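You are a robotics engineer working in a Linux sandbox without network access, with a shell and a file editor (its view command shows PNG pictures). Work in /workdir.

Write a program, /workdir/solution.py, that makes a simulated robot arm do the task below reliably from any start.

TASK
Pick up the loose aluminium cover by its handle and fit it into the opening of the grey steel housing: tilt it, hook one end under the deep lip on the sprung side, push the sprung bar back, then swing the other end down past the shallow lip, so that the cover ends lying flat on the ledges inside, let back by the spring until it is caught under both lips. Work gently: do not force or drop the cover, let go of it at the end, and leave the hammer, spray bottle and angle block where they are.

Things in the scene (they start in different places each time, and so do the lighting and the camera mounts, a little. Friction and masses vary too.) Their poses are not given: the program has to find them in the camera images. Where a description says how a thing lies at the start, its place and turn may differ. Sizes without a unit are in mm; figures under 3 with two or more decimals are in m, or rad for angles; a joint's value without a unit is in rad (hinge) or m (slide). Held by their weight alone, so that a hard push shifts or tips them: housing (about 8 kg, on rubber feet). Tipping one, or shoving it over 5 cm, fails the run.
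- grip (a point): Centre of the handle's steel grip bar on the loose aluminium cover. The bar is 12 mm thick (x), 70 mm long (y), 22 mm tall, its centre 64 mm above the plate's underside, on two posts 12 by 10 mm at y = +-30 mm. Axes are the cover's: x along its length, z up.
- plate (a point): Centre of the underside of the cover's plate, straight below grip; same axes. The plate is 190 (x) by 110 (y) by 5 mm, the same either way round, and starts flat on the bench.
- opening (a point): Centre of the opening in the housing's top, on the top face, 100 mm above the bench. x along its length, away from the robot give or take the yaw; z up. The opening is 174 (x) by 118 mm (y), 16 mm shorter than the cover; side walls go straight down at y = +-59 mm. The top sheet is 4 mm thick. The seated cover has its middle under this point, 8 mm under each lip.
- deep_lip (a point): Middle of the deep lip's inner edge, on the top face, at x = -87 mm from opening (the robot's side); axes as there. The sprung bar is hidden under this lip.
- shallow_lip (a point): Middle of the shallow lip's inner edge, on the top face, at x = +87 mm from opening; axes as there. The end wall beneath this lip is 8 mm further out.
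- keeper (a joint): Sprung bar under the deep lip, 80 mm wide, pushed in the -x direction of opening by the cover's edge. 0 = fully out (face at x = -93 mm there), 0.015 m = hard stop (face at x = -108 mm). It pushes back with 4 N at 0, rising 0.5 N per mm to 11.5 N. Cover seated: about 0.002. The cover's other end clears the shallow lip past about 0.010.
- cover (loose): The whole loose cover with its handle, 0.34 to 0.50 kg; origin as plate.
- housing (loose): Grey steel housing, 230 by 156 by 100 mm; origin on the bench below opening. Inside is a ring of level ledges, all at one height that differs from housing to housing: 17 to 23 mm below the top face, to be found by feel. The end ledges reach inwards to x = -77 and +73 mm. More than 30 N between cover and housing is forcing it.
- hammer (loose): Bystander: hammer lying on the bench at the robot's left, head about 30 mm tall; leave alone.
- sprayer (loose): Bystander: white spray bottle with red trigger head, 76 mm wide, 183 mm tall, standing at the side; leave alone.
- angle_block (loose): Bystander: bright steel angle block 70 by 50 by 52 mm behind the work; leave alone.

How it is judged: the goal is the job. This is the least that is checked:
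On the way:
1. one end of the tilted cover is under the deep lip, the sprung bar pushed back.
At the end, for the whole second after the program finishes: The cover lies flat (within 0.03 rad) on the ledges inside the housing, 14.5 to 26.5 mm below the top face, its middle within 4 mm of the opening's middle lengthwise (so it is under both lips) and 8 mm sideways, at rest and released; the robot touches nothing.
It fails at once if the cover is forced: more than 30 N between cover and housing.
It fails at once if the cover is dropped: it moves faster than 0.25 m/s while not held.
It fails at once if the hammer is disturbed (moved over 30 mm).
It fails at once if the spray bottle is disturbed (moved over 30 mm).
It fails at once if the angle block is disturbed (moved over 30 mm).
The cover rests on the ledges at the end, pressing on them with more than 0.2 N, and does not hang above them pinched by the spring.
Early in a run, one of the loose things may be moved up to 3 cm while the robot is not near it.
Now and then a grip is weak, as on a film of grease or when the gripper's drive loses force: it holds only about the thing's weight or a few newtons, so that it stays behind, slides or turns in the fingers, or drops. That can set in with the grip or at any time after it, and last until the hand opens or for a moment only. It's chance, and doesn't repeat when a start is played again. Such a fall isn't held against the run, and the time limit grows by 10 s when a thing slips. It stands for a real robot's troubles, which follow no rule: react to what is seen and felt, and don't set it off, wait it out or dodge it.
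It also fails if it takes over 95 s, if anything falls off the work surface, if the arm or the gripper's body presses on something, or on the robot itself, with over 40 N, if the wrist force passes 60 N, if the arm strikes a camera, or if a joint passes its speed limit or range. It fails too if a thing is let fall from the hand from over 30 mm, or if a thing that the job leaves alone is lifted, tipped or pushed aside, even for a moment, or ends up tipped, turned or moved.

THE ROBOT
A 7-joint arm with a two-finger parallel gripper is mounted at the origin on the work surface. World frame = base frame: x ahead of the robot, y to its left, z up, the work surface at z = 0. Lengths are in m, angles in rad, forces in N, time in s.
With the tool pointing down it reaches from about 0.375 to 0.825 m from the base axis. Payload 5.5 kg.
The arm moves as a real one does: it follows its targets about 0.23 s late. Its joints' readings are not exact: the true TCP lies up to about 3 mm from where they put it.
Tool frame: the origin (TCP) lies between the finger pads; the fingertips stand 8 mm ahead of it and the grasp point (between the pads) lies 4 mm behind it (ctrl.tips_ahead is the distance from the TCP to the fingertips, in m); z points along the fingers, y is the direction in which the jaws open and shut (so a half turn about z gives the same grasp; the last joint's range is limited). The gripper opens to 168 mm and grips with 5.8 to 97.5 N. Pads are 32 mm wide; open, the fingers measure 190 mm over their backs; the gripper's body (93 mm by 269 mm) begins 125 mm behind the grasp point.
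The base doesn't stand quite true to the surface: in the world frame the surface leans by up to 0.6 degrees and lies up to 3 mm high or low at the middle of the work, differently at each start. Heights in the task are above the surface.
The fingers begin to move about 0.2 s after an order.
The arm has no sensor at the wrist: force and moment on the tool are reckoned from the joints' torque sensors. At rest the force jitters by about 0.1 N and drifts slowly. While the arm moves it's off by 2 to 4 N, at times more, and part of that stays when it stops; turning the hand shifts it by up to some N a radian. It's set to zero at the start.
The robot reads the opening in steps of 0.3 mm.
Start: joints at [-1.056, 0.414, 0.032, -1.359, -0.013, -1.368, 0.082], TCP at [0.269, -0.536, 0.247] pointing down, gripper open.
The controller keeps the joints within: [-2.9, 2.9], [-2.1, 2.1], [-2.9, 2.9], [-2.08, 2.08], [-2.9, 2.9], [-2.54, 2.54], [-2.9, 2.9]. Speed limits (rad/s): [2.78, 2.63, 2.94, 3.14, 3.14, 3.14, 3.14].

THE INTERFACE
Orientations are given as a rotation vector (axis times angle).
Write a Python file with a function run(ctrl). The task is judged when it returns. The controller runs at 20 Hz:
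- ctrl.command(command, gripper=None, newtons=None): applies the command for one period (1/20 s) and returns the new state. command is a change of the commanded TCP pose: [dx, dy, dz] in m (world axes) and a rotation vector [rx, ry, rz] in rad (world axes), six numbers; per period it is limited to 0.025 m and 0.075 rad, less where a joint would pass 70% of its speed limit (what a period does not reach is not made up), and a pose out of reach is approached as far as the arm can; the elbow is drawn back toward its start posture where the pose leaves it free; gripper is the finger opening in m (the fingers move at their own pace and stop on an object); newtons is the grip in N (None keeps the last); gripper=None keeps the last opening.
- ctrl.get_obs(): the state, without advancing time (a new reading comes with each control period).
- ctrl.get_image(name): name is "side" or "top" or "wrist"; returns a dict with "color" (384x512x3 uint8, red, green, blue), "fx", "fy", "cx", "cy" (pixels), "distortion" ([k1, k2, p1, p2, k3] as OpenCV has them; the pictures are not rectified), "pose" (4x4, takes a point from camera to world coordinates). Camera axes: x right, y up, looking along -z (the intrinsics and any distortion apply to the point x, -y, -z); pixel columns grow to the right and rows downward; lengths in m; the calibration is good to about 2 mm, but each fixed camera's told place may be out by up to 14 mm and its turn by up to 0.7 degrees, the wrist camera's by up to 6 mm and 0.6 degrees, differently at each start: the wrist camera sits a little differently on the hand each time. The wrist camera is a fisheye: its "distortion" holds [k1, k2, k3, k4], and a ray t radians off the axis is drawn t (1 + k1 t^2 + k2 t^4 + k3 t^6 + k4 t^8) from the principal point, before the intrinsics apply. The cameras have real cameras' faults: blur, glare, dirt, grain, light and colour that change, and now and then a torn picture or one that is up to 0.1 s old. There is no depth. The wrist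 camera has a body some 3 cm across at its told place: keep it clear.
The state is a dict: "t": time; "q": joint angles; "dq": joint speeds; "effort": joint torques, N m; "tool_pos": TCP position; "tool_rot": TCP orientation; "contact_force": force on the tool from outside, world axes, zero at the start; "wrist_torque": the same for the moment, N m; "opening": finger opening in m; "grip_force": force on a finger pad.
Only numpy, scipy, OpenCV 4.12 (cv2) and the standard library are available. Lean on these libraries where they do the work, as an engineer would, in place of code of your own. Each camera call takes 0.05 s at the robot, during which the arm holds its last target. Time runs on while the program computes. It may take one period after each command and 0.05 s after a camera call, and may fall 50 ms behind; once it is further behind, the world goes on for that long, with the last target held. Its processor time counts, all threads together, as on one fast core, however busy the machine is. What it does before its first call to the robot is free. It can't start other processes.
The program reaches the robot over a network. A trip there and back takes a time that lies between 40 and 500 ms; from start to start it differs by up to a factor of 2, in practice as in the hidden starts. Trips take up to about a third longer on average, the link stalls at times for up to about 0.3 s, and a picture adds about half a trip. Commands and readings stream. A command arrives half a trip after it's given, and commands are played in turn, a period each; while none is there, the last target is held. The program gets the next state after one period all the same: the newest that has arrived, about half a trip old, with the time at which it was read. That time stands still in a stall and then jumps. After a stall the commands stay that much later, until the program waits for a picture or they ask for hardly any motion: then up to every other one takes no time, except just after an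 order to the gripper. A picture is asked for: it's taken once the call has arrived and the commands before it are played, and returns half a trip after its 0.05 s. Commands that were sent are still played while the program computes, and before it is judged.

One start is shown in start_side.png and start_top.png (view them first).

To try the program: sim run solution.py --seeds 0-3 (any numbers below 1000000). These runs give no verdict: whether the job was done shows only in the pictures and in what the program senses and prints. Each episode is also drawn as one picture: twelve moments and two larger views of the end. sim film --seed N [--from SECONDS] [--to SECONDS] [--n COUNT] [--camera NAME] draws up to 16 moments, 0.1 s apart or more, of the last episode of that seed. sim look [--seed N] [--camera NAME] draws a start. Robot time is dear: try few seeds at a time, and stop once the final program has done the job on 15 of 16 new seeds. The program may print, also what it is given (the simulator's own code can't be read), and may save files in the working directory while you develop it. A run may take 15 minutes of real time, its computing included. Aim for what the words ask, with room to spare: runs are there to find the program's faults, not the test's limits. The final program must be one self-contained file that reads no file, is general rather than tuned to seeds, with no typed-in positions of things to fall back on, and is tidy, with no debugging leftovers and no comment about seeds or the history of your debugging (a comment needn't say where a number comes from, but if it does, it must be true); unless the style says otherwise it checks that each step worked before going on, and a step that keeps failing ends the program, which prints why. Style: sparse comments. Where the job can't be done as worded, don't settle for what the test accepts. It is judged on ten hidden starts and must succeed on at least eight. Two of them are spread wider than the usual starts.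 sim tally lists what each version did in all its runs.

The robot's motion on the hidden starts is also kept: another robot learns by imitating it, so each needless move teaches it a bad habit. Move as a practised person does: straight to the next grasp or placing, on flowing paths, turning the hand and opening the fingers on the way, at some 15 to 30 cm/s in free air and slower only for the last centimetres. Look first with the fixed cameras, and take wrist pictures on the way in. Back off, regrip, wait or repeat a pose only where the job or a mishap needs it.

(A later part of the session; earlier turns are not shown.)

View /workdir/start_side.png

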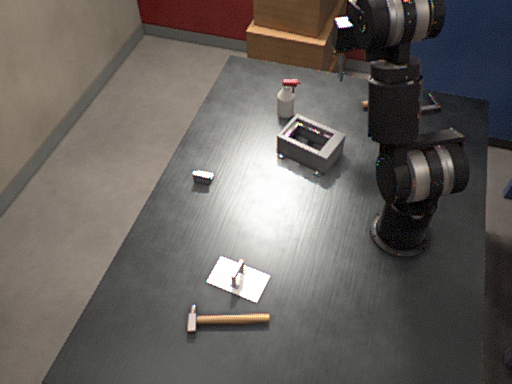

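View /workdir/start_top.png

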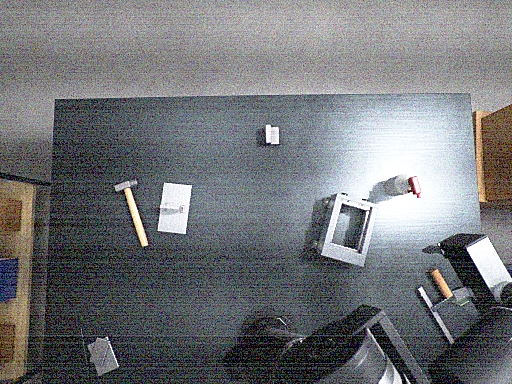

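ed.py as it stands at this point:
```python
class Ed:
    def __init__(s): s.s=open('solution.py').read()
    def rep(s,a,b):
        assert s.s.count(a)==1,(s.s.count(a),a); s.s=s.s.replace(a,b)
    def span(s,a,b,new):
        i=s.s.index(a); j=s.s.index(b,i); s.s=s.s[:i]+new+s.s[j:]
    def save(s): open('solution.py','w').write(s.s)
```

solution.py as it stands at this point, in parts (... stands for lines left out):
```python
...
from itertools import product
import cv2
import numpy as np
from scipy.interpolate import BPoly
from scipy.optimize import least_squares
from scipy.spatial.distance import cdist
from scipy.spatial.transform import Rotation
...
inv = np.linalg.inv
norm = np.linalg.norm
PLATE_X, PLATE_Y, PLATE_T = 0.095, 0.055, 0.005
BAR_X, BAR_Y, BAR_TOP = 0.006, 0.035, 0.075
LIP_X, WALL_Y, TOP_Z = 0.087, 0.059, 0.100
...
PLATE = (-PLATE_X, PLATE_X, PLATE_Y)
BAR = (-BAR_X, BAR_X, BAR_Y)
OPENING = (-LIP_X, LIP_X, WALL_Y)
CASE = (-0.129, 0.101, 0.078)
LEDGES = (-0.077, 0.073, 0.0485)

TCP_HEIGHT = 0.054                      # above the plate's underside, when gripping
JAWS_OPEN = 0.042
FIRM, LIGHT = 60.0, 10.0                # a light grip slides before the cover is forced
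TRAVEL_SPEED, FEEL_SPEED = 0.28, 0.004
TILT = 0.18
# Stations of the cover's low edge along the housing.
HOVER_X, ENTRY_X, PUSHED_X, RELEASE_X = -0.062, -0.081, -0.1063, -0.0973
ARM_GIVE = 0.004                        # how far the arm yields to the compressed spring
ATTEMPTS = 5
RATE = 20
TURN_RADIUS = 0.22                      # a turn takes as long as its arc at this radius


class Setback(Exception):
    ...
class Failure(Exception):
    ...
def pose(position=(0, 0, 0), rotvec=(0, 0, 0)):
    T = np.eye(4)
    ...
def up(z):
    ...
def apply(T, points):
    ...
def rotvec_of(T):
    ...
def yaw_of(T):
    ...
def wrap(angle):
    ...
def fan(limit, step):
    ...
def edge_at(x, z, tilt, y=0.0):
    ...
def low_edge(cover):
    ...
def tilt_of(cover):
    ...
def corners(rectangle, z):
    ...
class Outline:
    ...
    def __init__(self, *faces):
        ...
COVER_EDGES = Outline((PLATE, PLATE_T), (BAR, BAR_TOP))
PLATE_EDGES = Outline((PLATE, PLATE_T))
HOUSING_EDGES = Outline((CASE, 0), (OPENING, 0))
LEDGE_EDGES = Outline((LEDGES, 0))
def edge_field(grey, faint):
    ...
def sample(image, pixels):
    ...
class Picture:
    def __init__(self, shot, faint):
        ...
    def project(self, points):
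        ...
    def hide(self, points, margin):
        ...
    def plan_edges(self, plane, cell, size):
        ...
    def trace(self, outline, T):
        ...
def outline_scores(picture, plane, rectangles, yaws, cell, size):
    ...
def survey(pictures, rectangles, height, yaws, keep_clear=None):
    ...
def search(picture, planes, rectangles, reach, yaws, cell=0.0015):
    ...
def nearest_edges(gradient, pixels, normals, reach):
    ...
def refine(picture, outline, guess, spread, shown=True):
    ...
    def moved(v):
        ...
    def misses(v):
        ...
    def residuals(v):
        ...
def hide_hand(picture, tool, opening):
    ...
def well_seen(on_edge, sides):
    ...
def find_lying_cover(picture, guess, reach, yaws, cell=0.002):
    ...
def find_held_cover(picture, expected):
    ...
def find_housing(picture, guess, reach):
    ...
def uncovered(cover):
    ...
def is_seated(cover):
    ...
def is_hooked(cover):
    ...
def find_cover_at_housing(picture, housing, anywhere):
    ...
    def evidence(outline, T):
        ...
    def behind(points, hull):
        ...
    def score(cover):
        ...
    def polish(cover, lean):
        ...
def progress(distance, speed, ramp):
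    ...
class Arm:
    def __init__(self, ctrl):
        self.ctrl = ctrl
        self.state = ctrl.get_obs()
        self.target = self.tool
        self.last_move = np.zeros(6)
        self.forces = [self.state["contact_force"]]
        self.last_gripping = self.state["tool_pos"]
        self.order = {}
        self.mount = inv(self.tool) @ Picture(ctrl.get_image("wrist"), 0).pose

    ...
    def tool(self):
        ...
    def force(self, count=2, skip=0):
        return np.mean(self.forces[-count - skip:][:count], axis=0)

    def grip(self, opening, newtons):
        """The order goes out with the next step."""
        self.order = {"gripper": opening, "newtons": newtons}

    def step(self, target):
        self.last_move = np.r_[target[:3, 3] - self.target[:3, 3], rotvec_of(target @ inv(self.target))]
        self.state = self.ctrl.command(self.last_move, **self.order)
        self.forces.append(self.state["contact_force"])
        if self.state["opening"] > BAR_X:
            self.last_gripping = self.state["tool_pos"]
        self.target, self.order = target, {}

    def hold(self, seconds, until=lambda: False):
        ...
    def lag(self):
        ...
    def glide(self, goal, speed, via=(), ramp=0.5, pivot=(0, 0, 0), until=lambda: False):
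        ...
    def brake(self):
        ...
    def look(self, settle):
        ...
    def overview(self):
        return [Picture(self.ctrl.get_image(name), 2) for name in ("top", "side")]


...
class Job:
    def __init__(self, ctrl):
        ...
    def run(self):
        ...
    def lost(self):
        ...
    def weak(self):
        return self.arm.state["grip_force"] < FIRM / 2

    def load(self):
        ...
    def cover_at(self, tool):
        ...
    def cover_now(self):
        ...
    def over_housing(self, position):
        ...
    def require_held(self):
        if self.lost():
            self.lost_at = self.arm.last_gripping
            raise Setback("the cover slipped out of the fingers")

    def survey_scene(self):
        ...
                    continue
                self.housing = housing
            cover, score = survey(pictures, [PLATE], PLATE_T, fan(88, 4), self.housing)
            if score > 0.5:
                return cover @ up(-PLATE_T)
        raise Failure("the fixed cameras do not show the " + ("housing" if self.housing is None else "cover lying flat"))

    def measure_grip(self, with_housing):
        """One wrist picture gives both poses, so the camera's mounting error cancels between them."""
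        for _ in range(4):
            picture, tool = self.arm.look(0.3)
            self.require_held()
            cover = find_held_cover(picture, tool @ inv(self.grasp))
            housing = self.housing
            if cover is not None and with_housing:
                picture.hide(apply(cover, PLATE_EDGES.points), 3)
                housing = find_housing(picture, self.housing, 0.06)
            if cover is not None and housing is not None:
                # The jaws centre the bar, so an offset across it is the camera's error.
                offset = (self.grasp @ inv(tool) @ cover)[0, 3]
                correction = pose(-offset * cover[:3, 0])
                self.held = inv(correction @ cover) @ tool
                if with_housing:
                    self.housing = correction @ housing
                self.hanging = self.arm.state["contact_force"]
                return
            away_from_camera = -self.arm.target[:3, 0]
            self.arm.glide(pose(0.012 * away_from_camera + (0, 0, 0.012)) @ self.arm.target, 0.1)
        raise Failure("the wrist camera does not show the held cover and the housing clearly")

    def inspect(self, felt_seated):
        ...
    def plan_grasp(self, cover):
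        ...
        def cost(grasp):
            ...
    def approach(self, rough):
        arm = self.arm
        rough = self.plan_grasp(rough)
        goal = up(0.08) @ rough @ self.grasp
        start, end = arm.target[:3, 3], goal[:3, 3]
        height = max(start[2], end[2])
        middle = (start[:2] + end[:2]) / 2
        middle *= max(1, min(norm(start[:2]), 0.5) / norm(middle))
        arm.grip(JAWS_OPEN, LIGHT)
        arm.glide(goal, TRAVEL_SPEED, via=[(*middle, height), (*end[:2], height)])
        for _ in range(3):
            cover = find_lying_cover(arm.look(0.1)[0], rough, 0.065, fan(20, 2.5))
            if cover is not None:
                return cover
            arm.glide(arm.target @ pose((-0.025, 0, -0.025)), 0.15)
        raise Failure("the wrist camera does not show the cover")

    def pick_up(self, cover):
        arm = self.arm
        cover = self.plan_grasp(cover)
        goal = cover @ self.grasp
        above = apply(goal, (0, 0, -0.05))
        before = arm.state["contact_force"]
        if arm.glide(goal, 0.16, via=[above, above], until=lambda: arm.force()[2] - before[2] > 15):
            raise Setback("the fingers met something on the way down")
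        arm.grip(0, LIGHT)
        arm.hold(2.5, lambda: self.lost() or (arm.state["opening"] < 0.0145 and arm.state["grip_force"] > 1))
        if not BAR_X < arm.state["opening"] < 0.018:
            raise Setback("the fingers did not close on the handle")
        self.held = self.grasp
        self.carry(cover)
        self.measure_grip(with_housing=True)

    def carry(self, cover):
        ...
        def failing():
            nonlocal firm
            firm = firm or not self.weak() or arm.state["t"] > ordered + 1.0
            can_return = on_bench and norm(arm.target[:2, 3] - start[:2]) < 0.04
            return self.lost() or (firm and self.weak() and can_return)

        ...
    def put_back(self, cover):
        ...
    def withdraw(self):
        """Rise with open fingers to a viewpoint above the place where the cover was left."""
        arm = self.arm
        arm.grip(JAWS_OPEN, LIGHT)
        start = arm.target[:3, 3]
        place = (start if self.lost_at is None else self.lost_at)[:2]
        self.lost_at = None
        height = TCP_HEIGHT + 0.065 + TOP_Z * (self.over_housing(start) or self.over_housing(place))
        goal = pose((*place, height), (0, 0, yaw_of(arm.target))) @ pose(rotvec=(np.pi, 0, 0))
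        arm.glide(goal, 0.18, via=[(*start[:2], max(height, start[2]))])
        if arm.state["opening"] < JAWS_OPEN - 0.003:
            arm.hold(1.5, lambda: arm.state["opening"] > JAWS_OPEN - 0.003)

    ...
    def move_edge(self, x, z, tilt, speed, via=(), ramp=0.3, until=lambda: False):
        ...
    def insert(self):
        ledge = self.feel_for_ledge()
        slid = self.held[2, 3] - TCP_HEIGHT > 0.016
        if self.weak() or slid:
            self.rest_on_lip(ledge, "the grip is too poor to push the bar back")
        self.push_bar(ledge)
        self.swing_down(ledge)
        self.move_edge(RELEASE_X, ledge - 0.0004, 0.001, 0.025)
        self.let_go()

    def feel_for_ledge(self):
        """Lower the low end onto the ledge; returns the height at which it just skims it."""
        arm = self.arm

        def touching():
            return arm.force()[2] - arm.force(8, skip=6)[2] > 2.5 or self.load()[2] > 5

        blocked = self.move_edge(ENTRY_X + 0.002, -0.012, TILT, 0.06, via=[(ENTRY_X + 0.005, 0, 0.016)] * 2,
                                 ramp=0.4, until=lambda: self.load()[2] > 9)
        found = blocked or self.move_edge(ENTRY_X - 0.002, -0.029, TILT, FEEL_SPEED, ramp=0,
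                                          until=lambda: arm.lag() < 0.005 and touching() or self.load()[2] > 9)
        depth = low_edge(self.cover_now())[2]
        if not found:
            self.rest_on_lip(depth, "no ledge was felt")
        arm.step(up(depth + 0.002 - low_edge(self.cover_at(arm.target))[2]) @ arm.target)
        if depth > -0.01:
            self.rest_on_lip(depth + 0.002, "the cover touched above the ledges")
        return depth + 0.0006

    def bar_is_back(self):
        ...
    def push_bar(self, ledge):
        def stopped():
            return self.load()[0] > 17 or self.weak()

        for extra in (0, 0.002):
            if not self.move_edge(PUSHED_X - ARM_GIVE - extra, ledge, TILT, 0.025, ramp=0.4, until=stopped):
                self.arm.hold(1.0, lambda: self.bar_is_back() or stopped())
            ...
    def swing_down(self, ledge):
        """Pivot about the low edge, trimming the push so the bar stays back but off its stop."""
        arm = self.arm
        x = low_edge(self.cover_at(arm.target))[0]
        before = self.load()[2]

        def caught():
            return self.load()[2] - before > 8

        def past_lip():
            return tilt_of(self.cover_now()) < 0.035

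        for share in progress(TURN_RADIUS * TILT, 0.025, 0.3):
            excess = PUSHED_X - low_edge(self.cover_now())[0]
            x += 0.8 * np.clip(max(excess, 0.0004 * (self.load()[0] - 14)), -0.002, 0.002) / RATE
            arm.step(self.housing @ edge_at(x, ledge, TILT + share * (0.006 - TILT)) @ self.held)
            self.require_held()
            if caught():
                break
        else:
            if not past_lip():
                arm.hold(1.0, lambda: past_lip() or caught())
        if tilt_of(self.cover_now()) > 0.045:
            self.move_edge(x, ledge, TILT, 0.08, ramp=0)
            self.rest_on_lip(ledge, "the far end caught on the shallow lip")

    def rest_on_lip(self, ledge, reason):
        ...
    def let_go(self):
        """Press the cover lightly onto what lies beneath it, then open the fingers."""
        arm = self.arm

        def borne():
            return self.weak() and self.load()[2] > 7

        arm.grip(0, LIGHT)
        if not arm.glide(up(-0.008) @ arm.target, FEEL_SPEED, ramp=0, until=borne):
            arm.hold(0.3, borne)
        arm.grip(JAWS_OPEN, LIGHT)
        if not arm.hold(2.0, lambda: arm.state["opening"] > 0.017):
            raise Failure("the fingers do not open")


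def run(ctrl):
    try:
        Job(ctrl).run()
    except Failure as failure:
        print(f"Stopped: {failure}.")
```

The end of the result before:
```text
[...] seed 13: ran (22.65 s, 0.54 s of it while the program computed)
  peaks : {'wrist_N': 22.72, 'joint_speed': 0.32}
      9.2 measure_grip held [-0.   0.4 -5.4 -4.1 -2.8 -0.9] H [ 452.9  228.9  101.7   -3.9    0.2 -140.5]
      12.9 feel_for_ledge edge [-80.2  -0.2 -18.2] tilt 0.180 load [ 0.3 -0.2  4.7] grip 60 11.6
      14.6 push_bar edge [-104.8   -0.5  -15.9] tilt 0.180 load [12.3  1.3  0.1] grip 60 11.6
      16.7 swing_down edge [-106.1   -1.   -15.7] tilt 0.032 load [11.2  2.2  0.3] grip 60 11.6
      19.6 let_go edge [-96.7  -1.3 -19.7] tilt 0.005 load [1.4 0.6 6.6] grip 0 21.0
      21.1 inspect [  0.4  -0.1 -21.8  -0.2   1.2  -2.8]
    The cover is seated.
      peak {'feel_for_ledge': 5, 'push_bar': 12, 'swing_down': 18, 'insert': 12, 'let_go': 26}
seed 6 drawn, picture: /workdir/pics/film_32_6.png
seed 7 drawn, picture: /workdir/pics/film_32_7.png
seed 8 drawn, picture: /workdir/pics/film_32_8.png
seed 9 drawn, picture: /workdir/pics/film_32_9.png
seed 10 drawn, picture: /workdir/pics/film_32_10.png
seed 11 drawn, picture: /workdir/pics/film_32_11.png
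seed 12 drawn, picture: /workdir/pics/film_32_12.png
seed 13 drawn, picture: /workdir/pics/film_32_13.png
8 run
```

```bash
cd /workdir; python3 show.py a 6 9 11; cp p.png p2.png; python3 show.py f 6 8 9 13
```

View /workdir/p.png

View /workdir/p2.png

View /workdir/o.png

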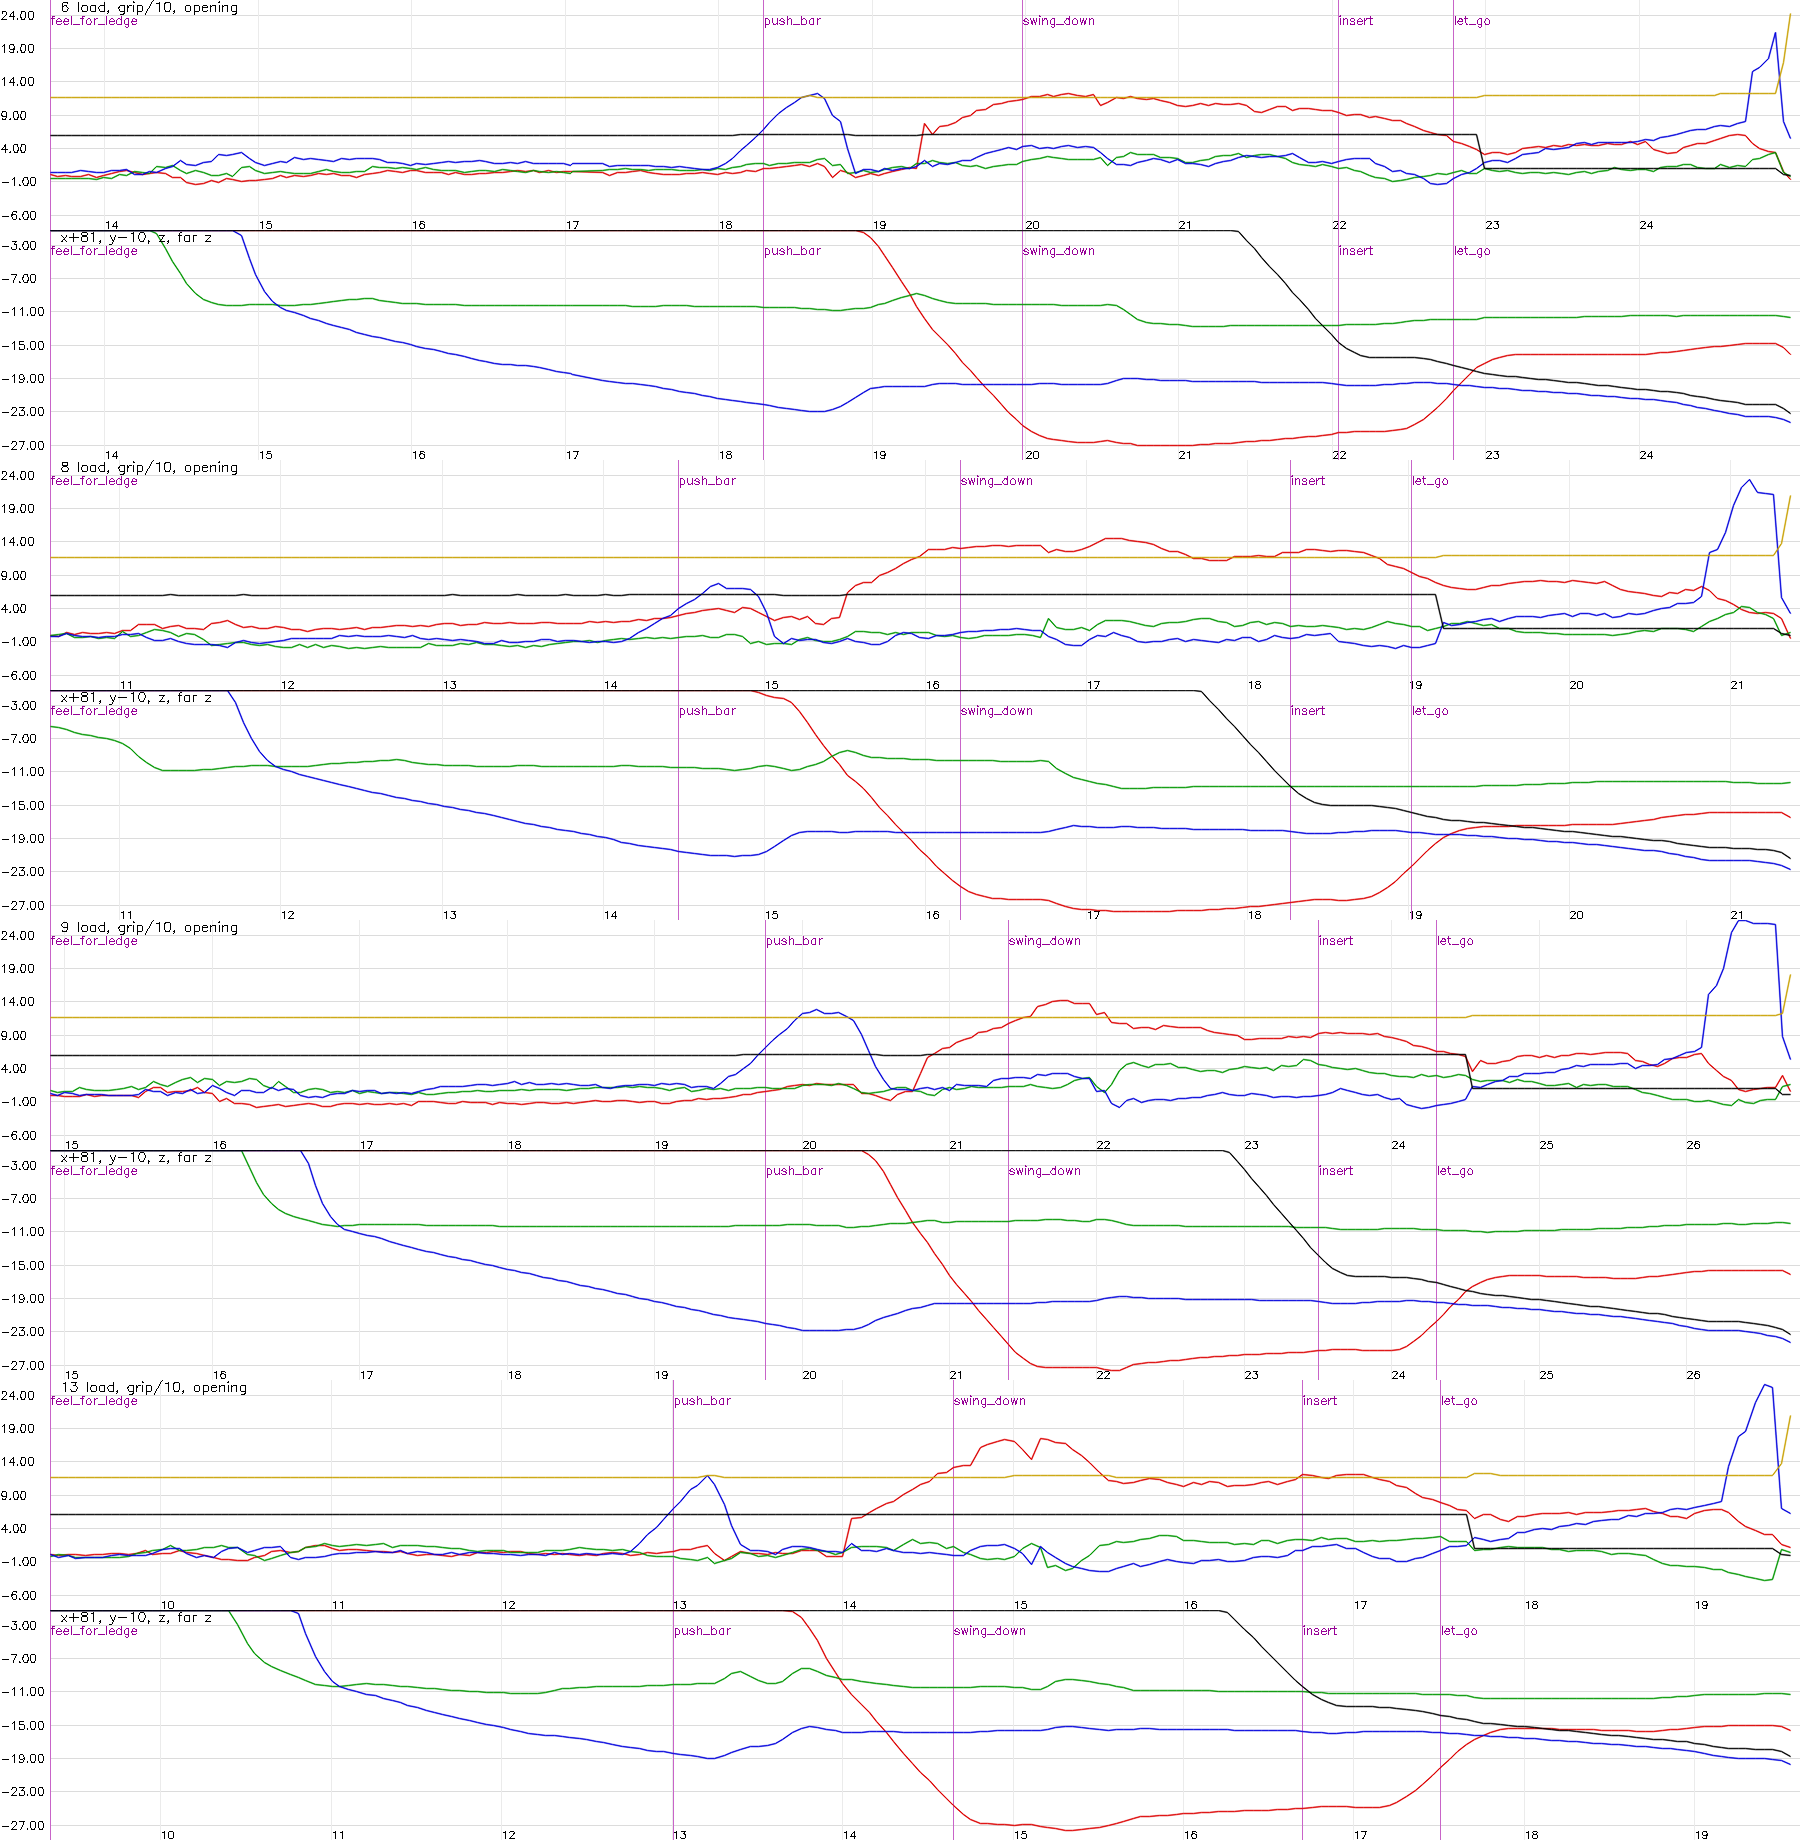

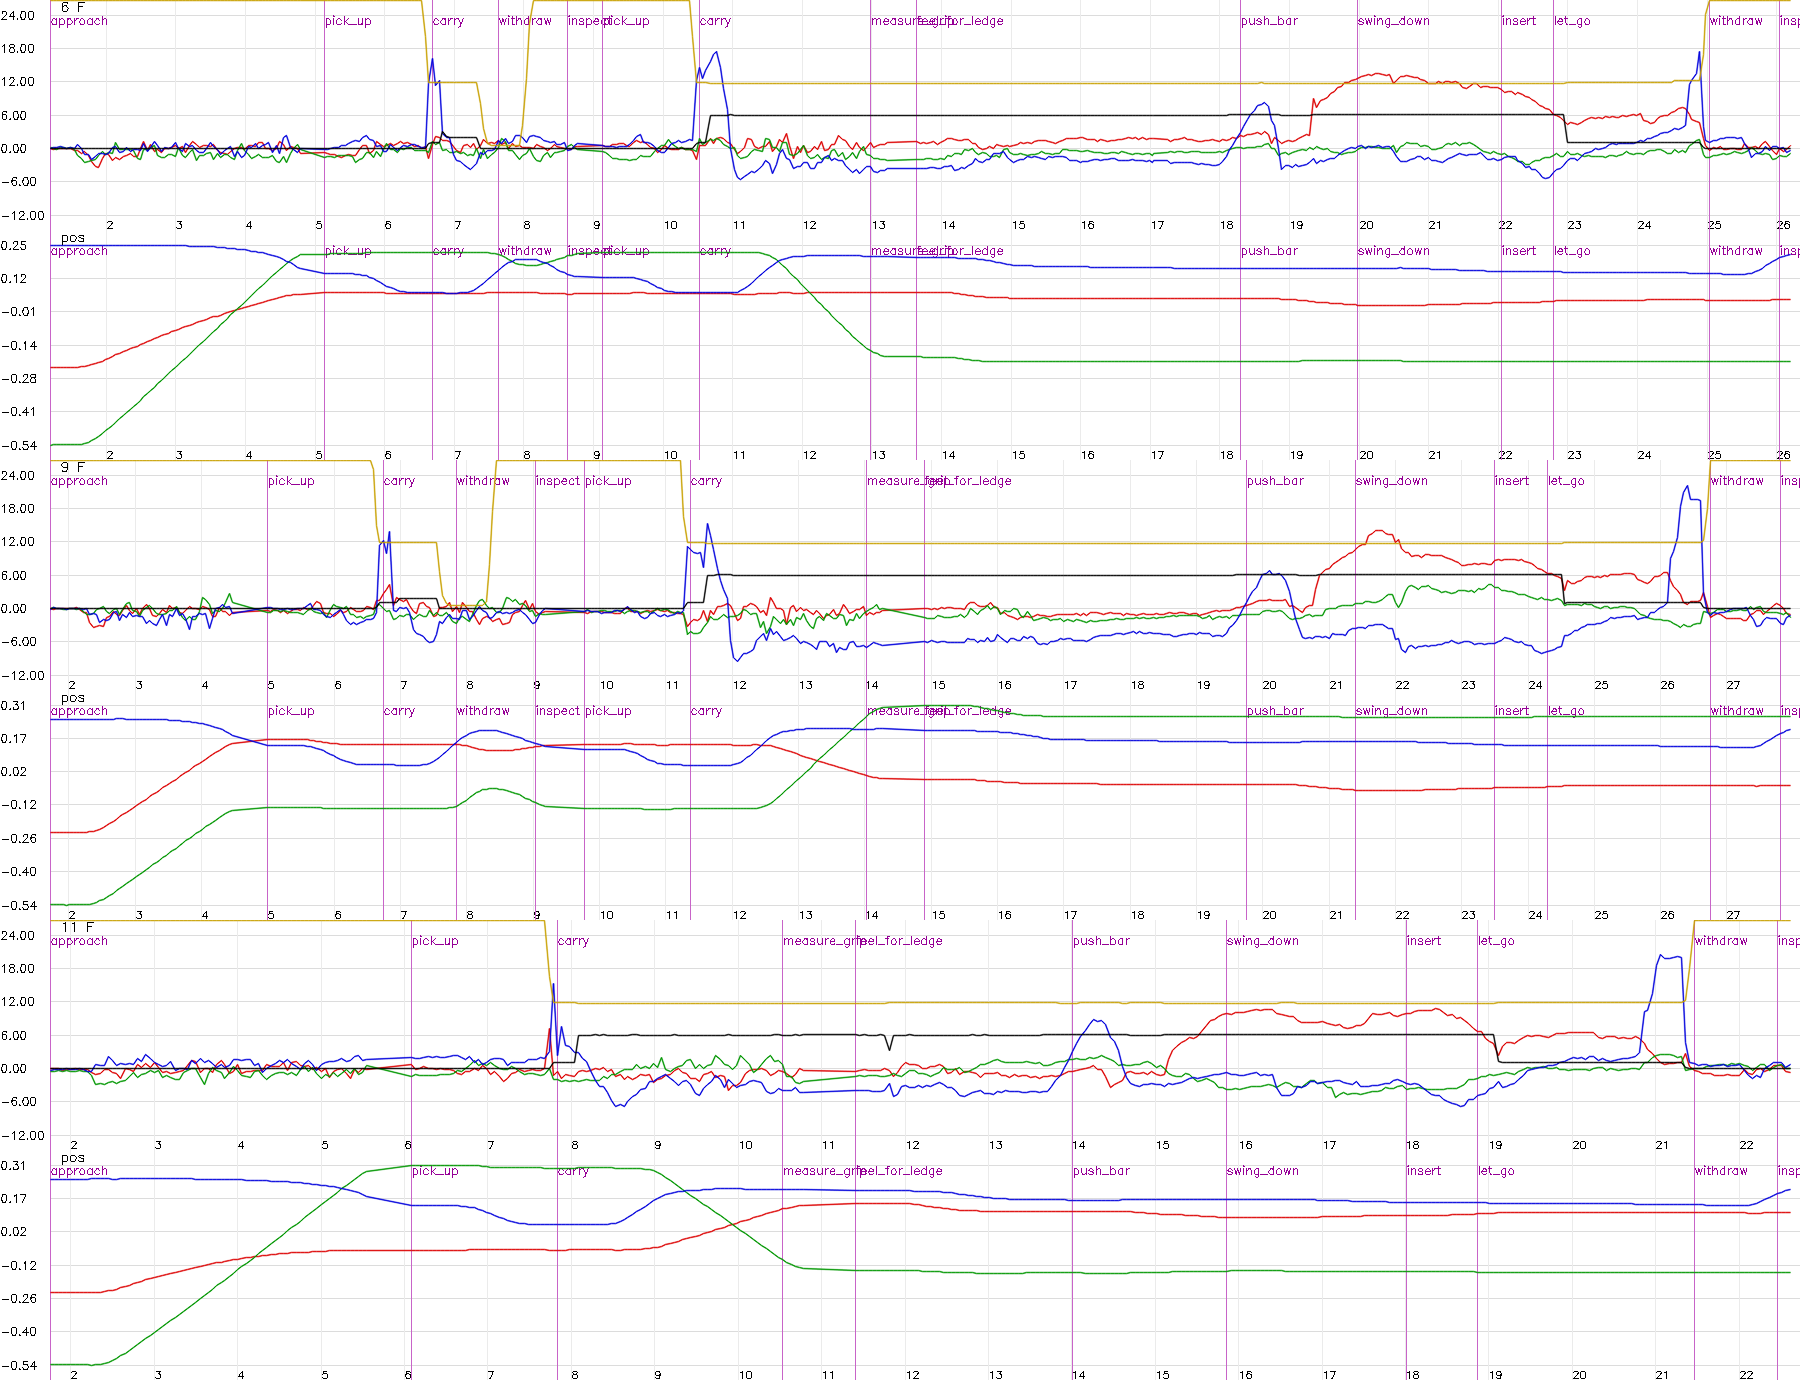

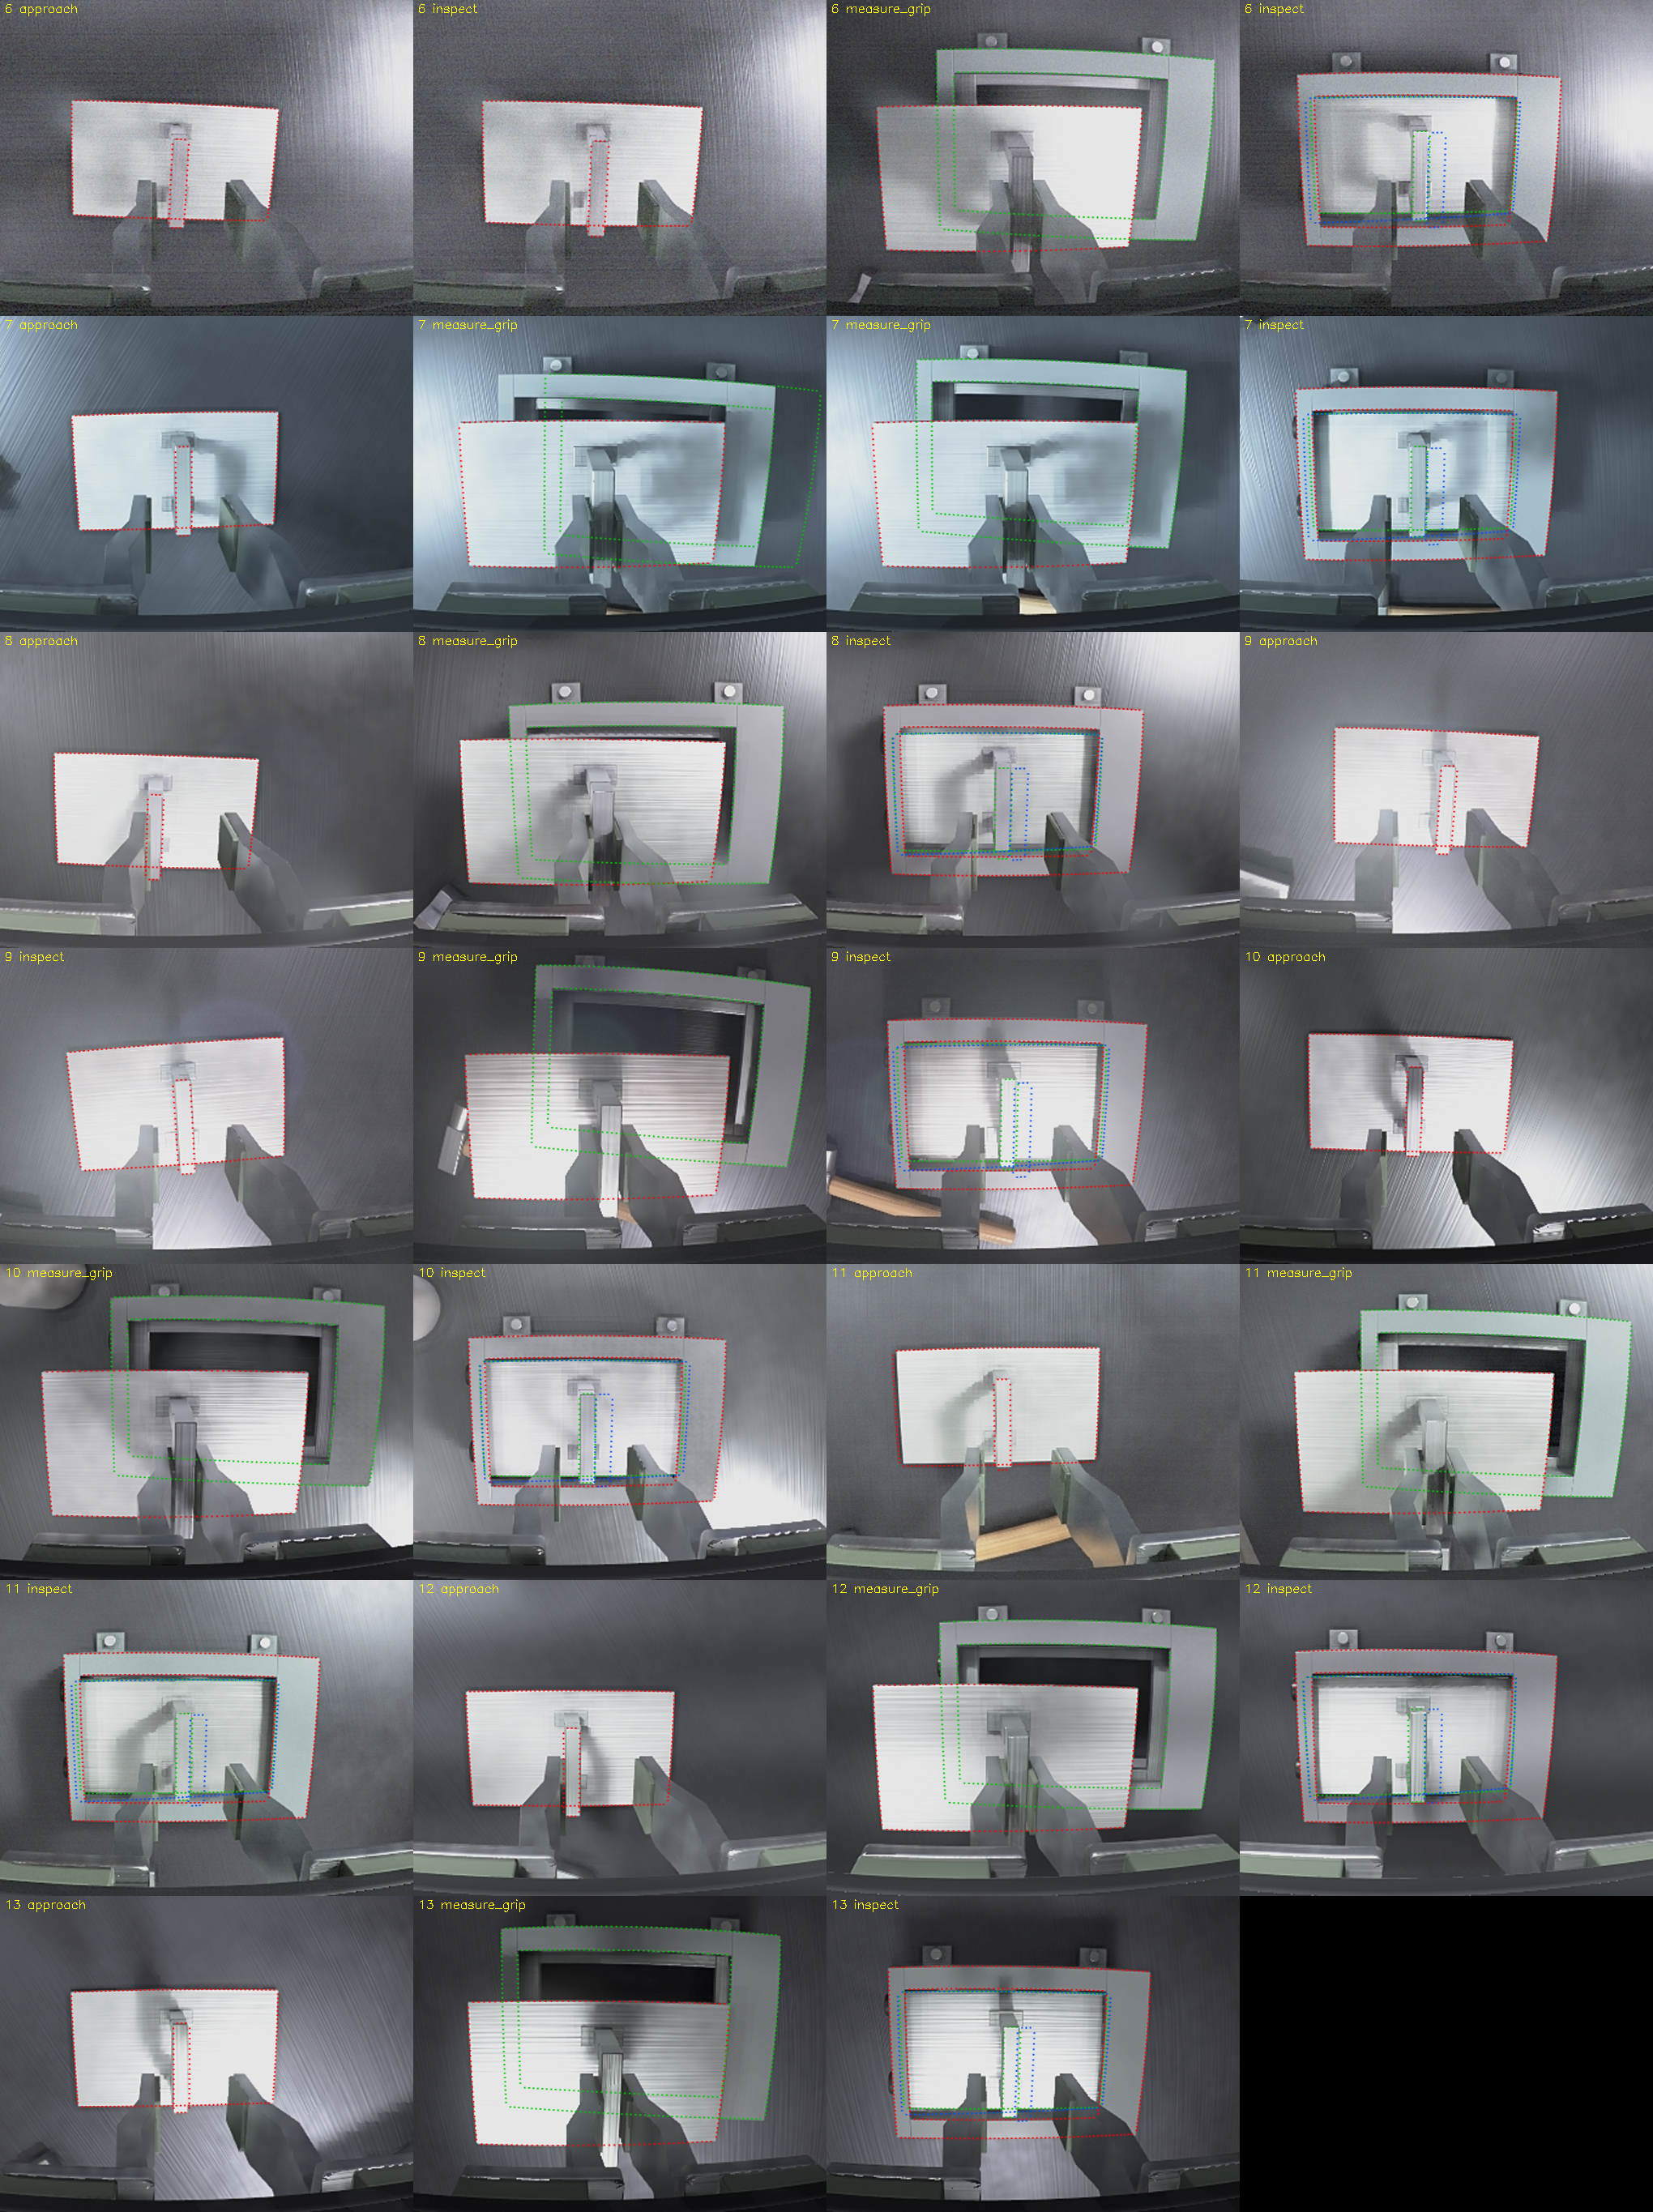

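```bash
cd /workdir; python3 - <<'E'
from ed import *
e=Ed()
e.span("FIRM, LIGHT =","TILT =",'''FIRM, CLOSING, LIGHT = 60.0, 10.0, 6.0  # a light grip slides before the cover is forced
TRAVEL_SPEED = 0.28
OVERRUN = 0.0022                        # travel allowed between touching and stopping
''')
e.rep("-0.1063, -0.0973","-0.106, -0.0973"); e.rep("ARM_GIVE = 0.004 ","ARM_GIVE = 0.0033")
e.rep("ARM_GIVE = 0.0033                       #","ARM_LAG = 0.23\nARM_GIVE = 0.0033                       #")
e.rep('''        return [Picture(self.ctrl.get_image(name), 2) for name in ("top", "side")]
''','''        """Pictures from the fixed cameras; the time they take gives the link's round trip."""
        start = self.ctrl.get_obs()["t"]
        shots = [self.ctrl.get_image(name) for name in ("top", "side")]
        self.trip = np.clip(((self.ctrl.get_obs()["t"] - start) / 2 - 0.05) / 1.5, 0.15, 0.6)
        return [Picture(shot, 2) for shot in shots]
''')
e.rep("        self.order = {}\n        self.mount","        self.order = {}\n        self.trip = None\n        self.mount")
e.rep('self.forces = [self.state["contact_force"]]','self.history = [self.state]')
e.rep('self.forces.append(self.state["contact_force"])','self.history.append(self.state)')
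e.rep('np.mean(self.forces[-count - skip:][:count], axis=0)','np.mean([s["contact_force"] for s in self.history[-count - skip:][:count]], axis=0)')
e.rep('        self.last_gripping = self.state["tool_pos"]\n        self.order','        self.order')
e.rep('''        if self.state["opening"] > BAR_X:
            self.last_gripping = self.state["tool_pos"]
''','')
e.rep("self.arm.last_gripping",'next(s["tool_pos"] for s in reversed(self.arm.history) if s["opening"] > BAR_X)')
e.rep('return self.arm.state["grip_force"] < FIRM / 2','return all(s["grip_force"] < FIRM / 2 for s in self.arm.history[-3:])')
e.rep("-0.029, TILT, FEEL_SPEED, ramp=0,","-0.029, TILT, speed, ramp=0,")
e.rep("        found = blocked or","        speed = OVERRUN / (ARM_LAG + arm.trip)\n        found = blocked or")
e.rep('''up(-0.008) @ arm.target, FEEL_SPEED, ramp=0, until=borne):
            arm.hold(0.3, borne)''','''up(-0.009) @ arm.target, 0.006, ramp=0, until=borne):
            arm.hold(ARM_LAG + arm.trip, borne)''')
e.rep("ledge - 0.0004, 0.001, 0.025","ledge - 0.0004, -0.002, 0.025")
e.span("        arm.grip(0, LIGHT)\n        arm.hold(2.5","        resting =",'''        self.close_on_handle()
        self.carry(cover)
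        self.measure_grip(with_housing=True)

    def close_on_handle(self):
        """Close softly so that the cover can centre itself, then tighten."""
        arm = self.arm
        self.held = self.grasp
        # Easing the target up keeps the arm from creeping down on the gripped cover.
        target = up(0.0015) @ arm.target
        for _ in range(3):
            arm.grip(0, CLOSING)
            arm.step(target)
            arm.hold(2.0, lambda: arm.state["opening"] < 0.016)
            arm.grip(0, FIRM)
            firm = arm.hold(arm.trip + 0.45, lambda: arm.state["grip_force"] > 0.8 * FIRM)
            if not BAR_X < arm.state["opening"] < 0.016:
                self.open_fingers()
                raise Setback("the fingers did not close on the handle")
            if firm:
                return
            print("The grip is weak; gripping again.")
            self.open_fingers()
        raise Failure("the gripper does not reach its force")

    def open_fingers(self):
        self.arm.grip(JAWS_OPEN, CLOSING)
        if not self.arm.hold(2.5, lambda: self.arm.state["opening"] > 0.018):
            raise Failure("the fingers do not open")

    def carry(self, cover):
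        arm = self.arm
''')
e.rep('''            nonlocal firm
            firm = firm or not self.weak() or arm.state["t"] > ordered + 1.0
''','')
e.rep("(firm and self.weak() and can_return)","(self.weak() and can_return)")
e.span('''        arm.grip(JAWS_OPEN, LIGHT)
        if not arm.hold(2.0''',"\n\ndef run(ctrl)","        self.open_fingers()\n")
e.rep("self.arm.grip(JAWS_OPEN, CLOSING)","self.arm.grip(JAWS_OPEN, LIGHT)")
e.rep("        x = low_edge(self.cover_at(arm.target))[0]\n","        x, y, _ = low_edge(self.cover_at(arm.target))\n")
e.rep("            arm.step(self.housing @ edge_at(x, ledge, TILT + share * (0.006 - TILT))","            y -= 0.8 * np.clip(self.cover_now()[1, 3], -0.003, 0.003) / RATE\n            arm.step(self.housing @ edge_at(x, ledge, TILT + share * (0.004 - TILT), y)")
e.s=e.s.replace("hold(1.0, lambda","hold(1.5, lambda")
e.save()
E
cat > t7.py <<'E'
import solution
from solution import *
import pickle,glob,sys,time
np.set_printoptions(precision=1,suppress=True,linewidth=200)
v6=lambda T:np.r_[T[:3,3],rotvec_of(T)]*1e3
rng=np.random.default_rng(0)
def each(tag):
  for f in sorted(glob.glob('data/s*.pkl'),key=lambda f:int(f[6:-4])):
    if sys.argv[1:] and f[6:-4] not in sys.argv[1:]: continue
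    d=pickle.load(open(f,'rb')); r=d['pics'][0]; M=inv(pose(r['obs']['tool_pos'],r['obs']['tool_rot']))@Picture(r['shot'],0).pose
    for r in d['pics']:
        if r['tag']==tag and r['name']=='wrist':
            p=Picture(r['shot'],30); tool=p.pose@inv(M); hide_hand(p,tool,r['obs']['opening']); yield f,d,r,p,tool
if __name__=='__main__':
  for f,d,r,p,tool in each('measure_grip'):
    H=[l[3] for l in d['log'] if l[0]=='feel_for_ledge']
    C=find_held_cover(p,tool@inv(r['grasp']))
    if C is None or not H: print(f,'no cover'); continue
    H=H[0]; p.hide(apply(C,PLATE_EDGES.points),3); t=time.process_time()
    R=[find_housing(p,g,.06) for g in [r['housing']]+[pose((*(H[:2,3]+rng.uniform(-.035,.035,2)),.1),(0,0,yaw_of(H)+rng.uniform(-.1,.1))) for _ in range(7)]]
    E=np.array([v6(inv(H)@h) for h in R if h is not None]).reshape(-1,6)
    print(f,'coarse',v6(inv(H)@r['housing'])[[0,1,5]],'none',8-len(E),*(['med',np.median(E,0),'ptp',np.ptp(E,axis=0)] if len(E) else []),round((time.process_time()-t)/8,2),r['fits'][-1][1].astype(int))
E
python3 t7.py
```

```text
data/s0.pkl coarse [-7.3  6.2  2. ] none 0 med [-1.  -0.  -0.2  0.1 -0.2  0.1] ptp [0.  0.  0.  0.1 0.2 0.1] 0.07 [35 57 13  1 29 39  8  0]
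data/s1.pkl coarse [-7.6  6.4  0.7] none 0 med [ 3.7 -0.   0.7 -0.3 -0.1 -0.1] ptp [0.  0.  0.1 0.5 0.4 0.2] 0.07 [26 57 13  8 29 39  8  0]
data/s2.pkl coarse [  9.9 -14.4 -33.1] none 8 0.07 [39 52  0 17 29 43  0  5]
data/s2.pkl coarse [  9.9 -14.4 -33.1] none 0 med [-2.1  0.1 -0.4  0.1 -0.1 -0. ] ptp [0.  0.  0.1 0.5 0.4 0.3] 0.06 [39 57  8 16 29 43  3  5]
data/s3.pkl coarse [  4.2  -9.9 -52.9] none 0 med [ 0.  -0.   0.  -0.9  0.4 -0.1] ptp [0.  0.  0.1 1.1 0.7 0.2] 0.07 [39 42  5 16 29 42  0  4]
data/s4.pkl coarse [ -9.8   5.2 -37. ] none 0 med [-0.7  0.  -0.1  0.   0.   0.2] ptp [0.  0.  0.1 0.5 0.6 0.2] 0.06 [39 54 12 11 29 43  6  0]
data/s5.pkl coarse [  1.7   5.5 -11.1] none 0 med [-2.1  0.  -0.4  0.  -0.   0.1] ptp [0.  0.  0.1 0.5 0.5 0.3] 0.07 [34 57 12  9 29 42  0  3]
data/s6.pkl coarse [ 3.7 -5.3 -0. ] none 0 med [-2.1 -0.  -0.4  0.1  0.   0.1] ptp [0.  0.  0.1 0.9 0.5 0.5] 0.07 [39 57 10 14 29 39  5  4]
data/s7.pkl coarse [-17.4 -11.7  14. ] none 3 med [ 0.9  0.   0.3  2.8  2.2 -0.7] ptp [0.  0.  0.1 1.5 0.3 0.5] 0.07 [ 7 48  1 11 29 33  2  2]
data/s7.pkl coarse [-17.4 -11.7  14. ] none 0 med [ 0.8  0.   0.2 -0.1  0.4 -0.1] ptp [0.  0.  0.1 0.9 0.6 0.3] 0.07 [39 55 12  8  6 43  7  0]
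data/s8.pkl coarse [ -7.3 -22.8 -32. ] none 0 med [ 0.9 -0.   0.2 -0.1 -0.2 -0. ] ptp [0.  0.  0.2 0.6 0.4 0.2] 0.07 [39 57  6 13 29 43  0  2]
data/s9.pkl coarse [ 8.8 20.5 39.3] none 0 med [-3.1 -0.1 -0.6 -0.1 -0.1  0. ] ptp [0.  0.  0.  0.4 0.2 0.2] 0.07 [39 57 17 15 29 36  9  1]
data/s10.pkl coarse [ 8.5  7.8 -4.6] none 0 med [ 3.9 -0.   0.7 -0.1  0.1 -0.1] ptp [0.  0.  0.  0.2 0.2 0.2] 0.07 [37 56 14 14 20 39  2  4]
data/s11.pkl coarse [ 9.5 -3.7  0.6] none 0 med [-3.5 -0.  -0.6  0.  -0.1 -0. ] ptp [0.  0.  0.  0.3 0.3 0.1] 0.07 [39 57 12 16 29 43  4  4]
data/s12.pkl coarse [  8.7   5.  -16.7] none 0 med [ 0.8 -0.   0.2 -0.6 -0.2 -0. ] ptp [0.  0.  0.1 0.7 0.4 0.1] 0.07 [39 56 11 16 24 43  6  2]
data/s13.pkl coarse [-18.4  12.3   0.8] none 0 med [-4.3  0.  -0.8  0.2  0.2 -0.1] ptp [0.1 0.  0.1 0.6 0.7 0.2] 0.06 [39 57 14  0  6 37  1  0]
```

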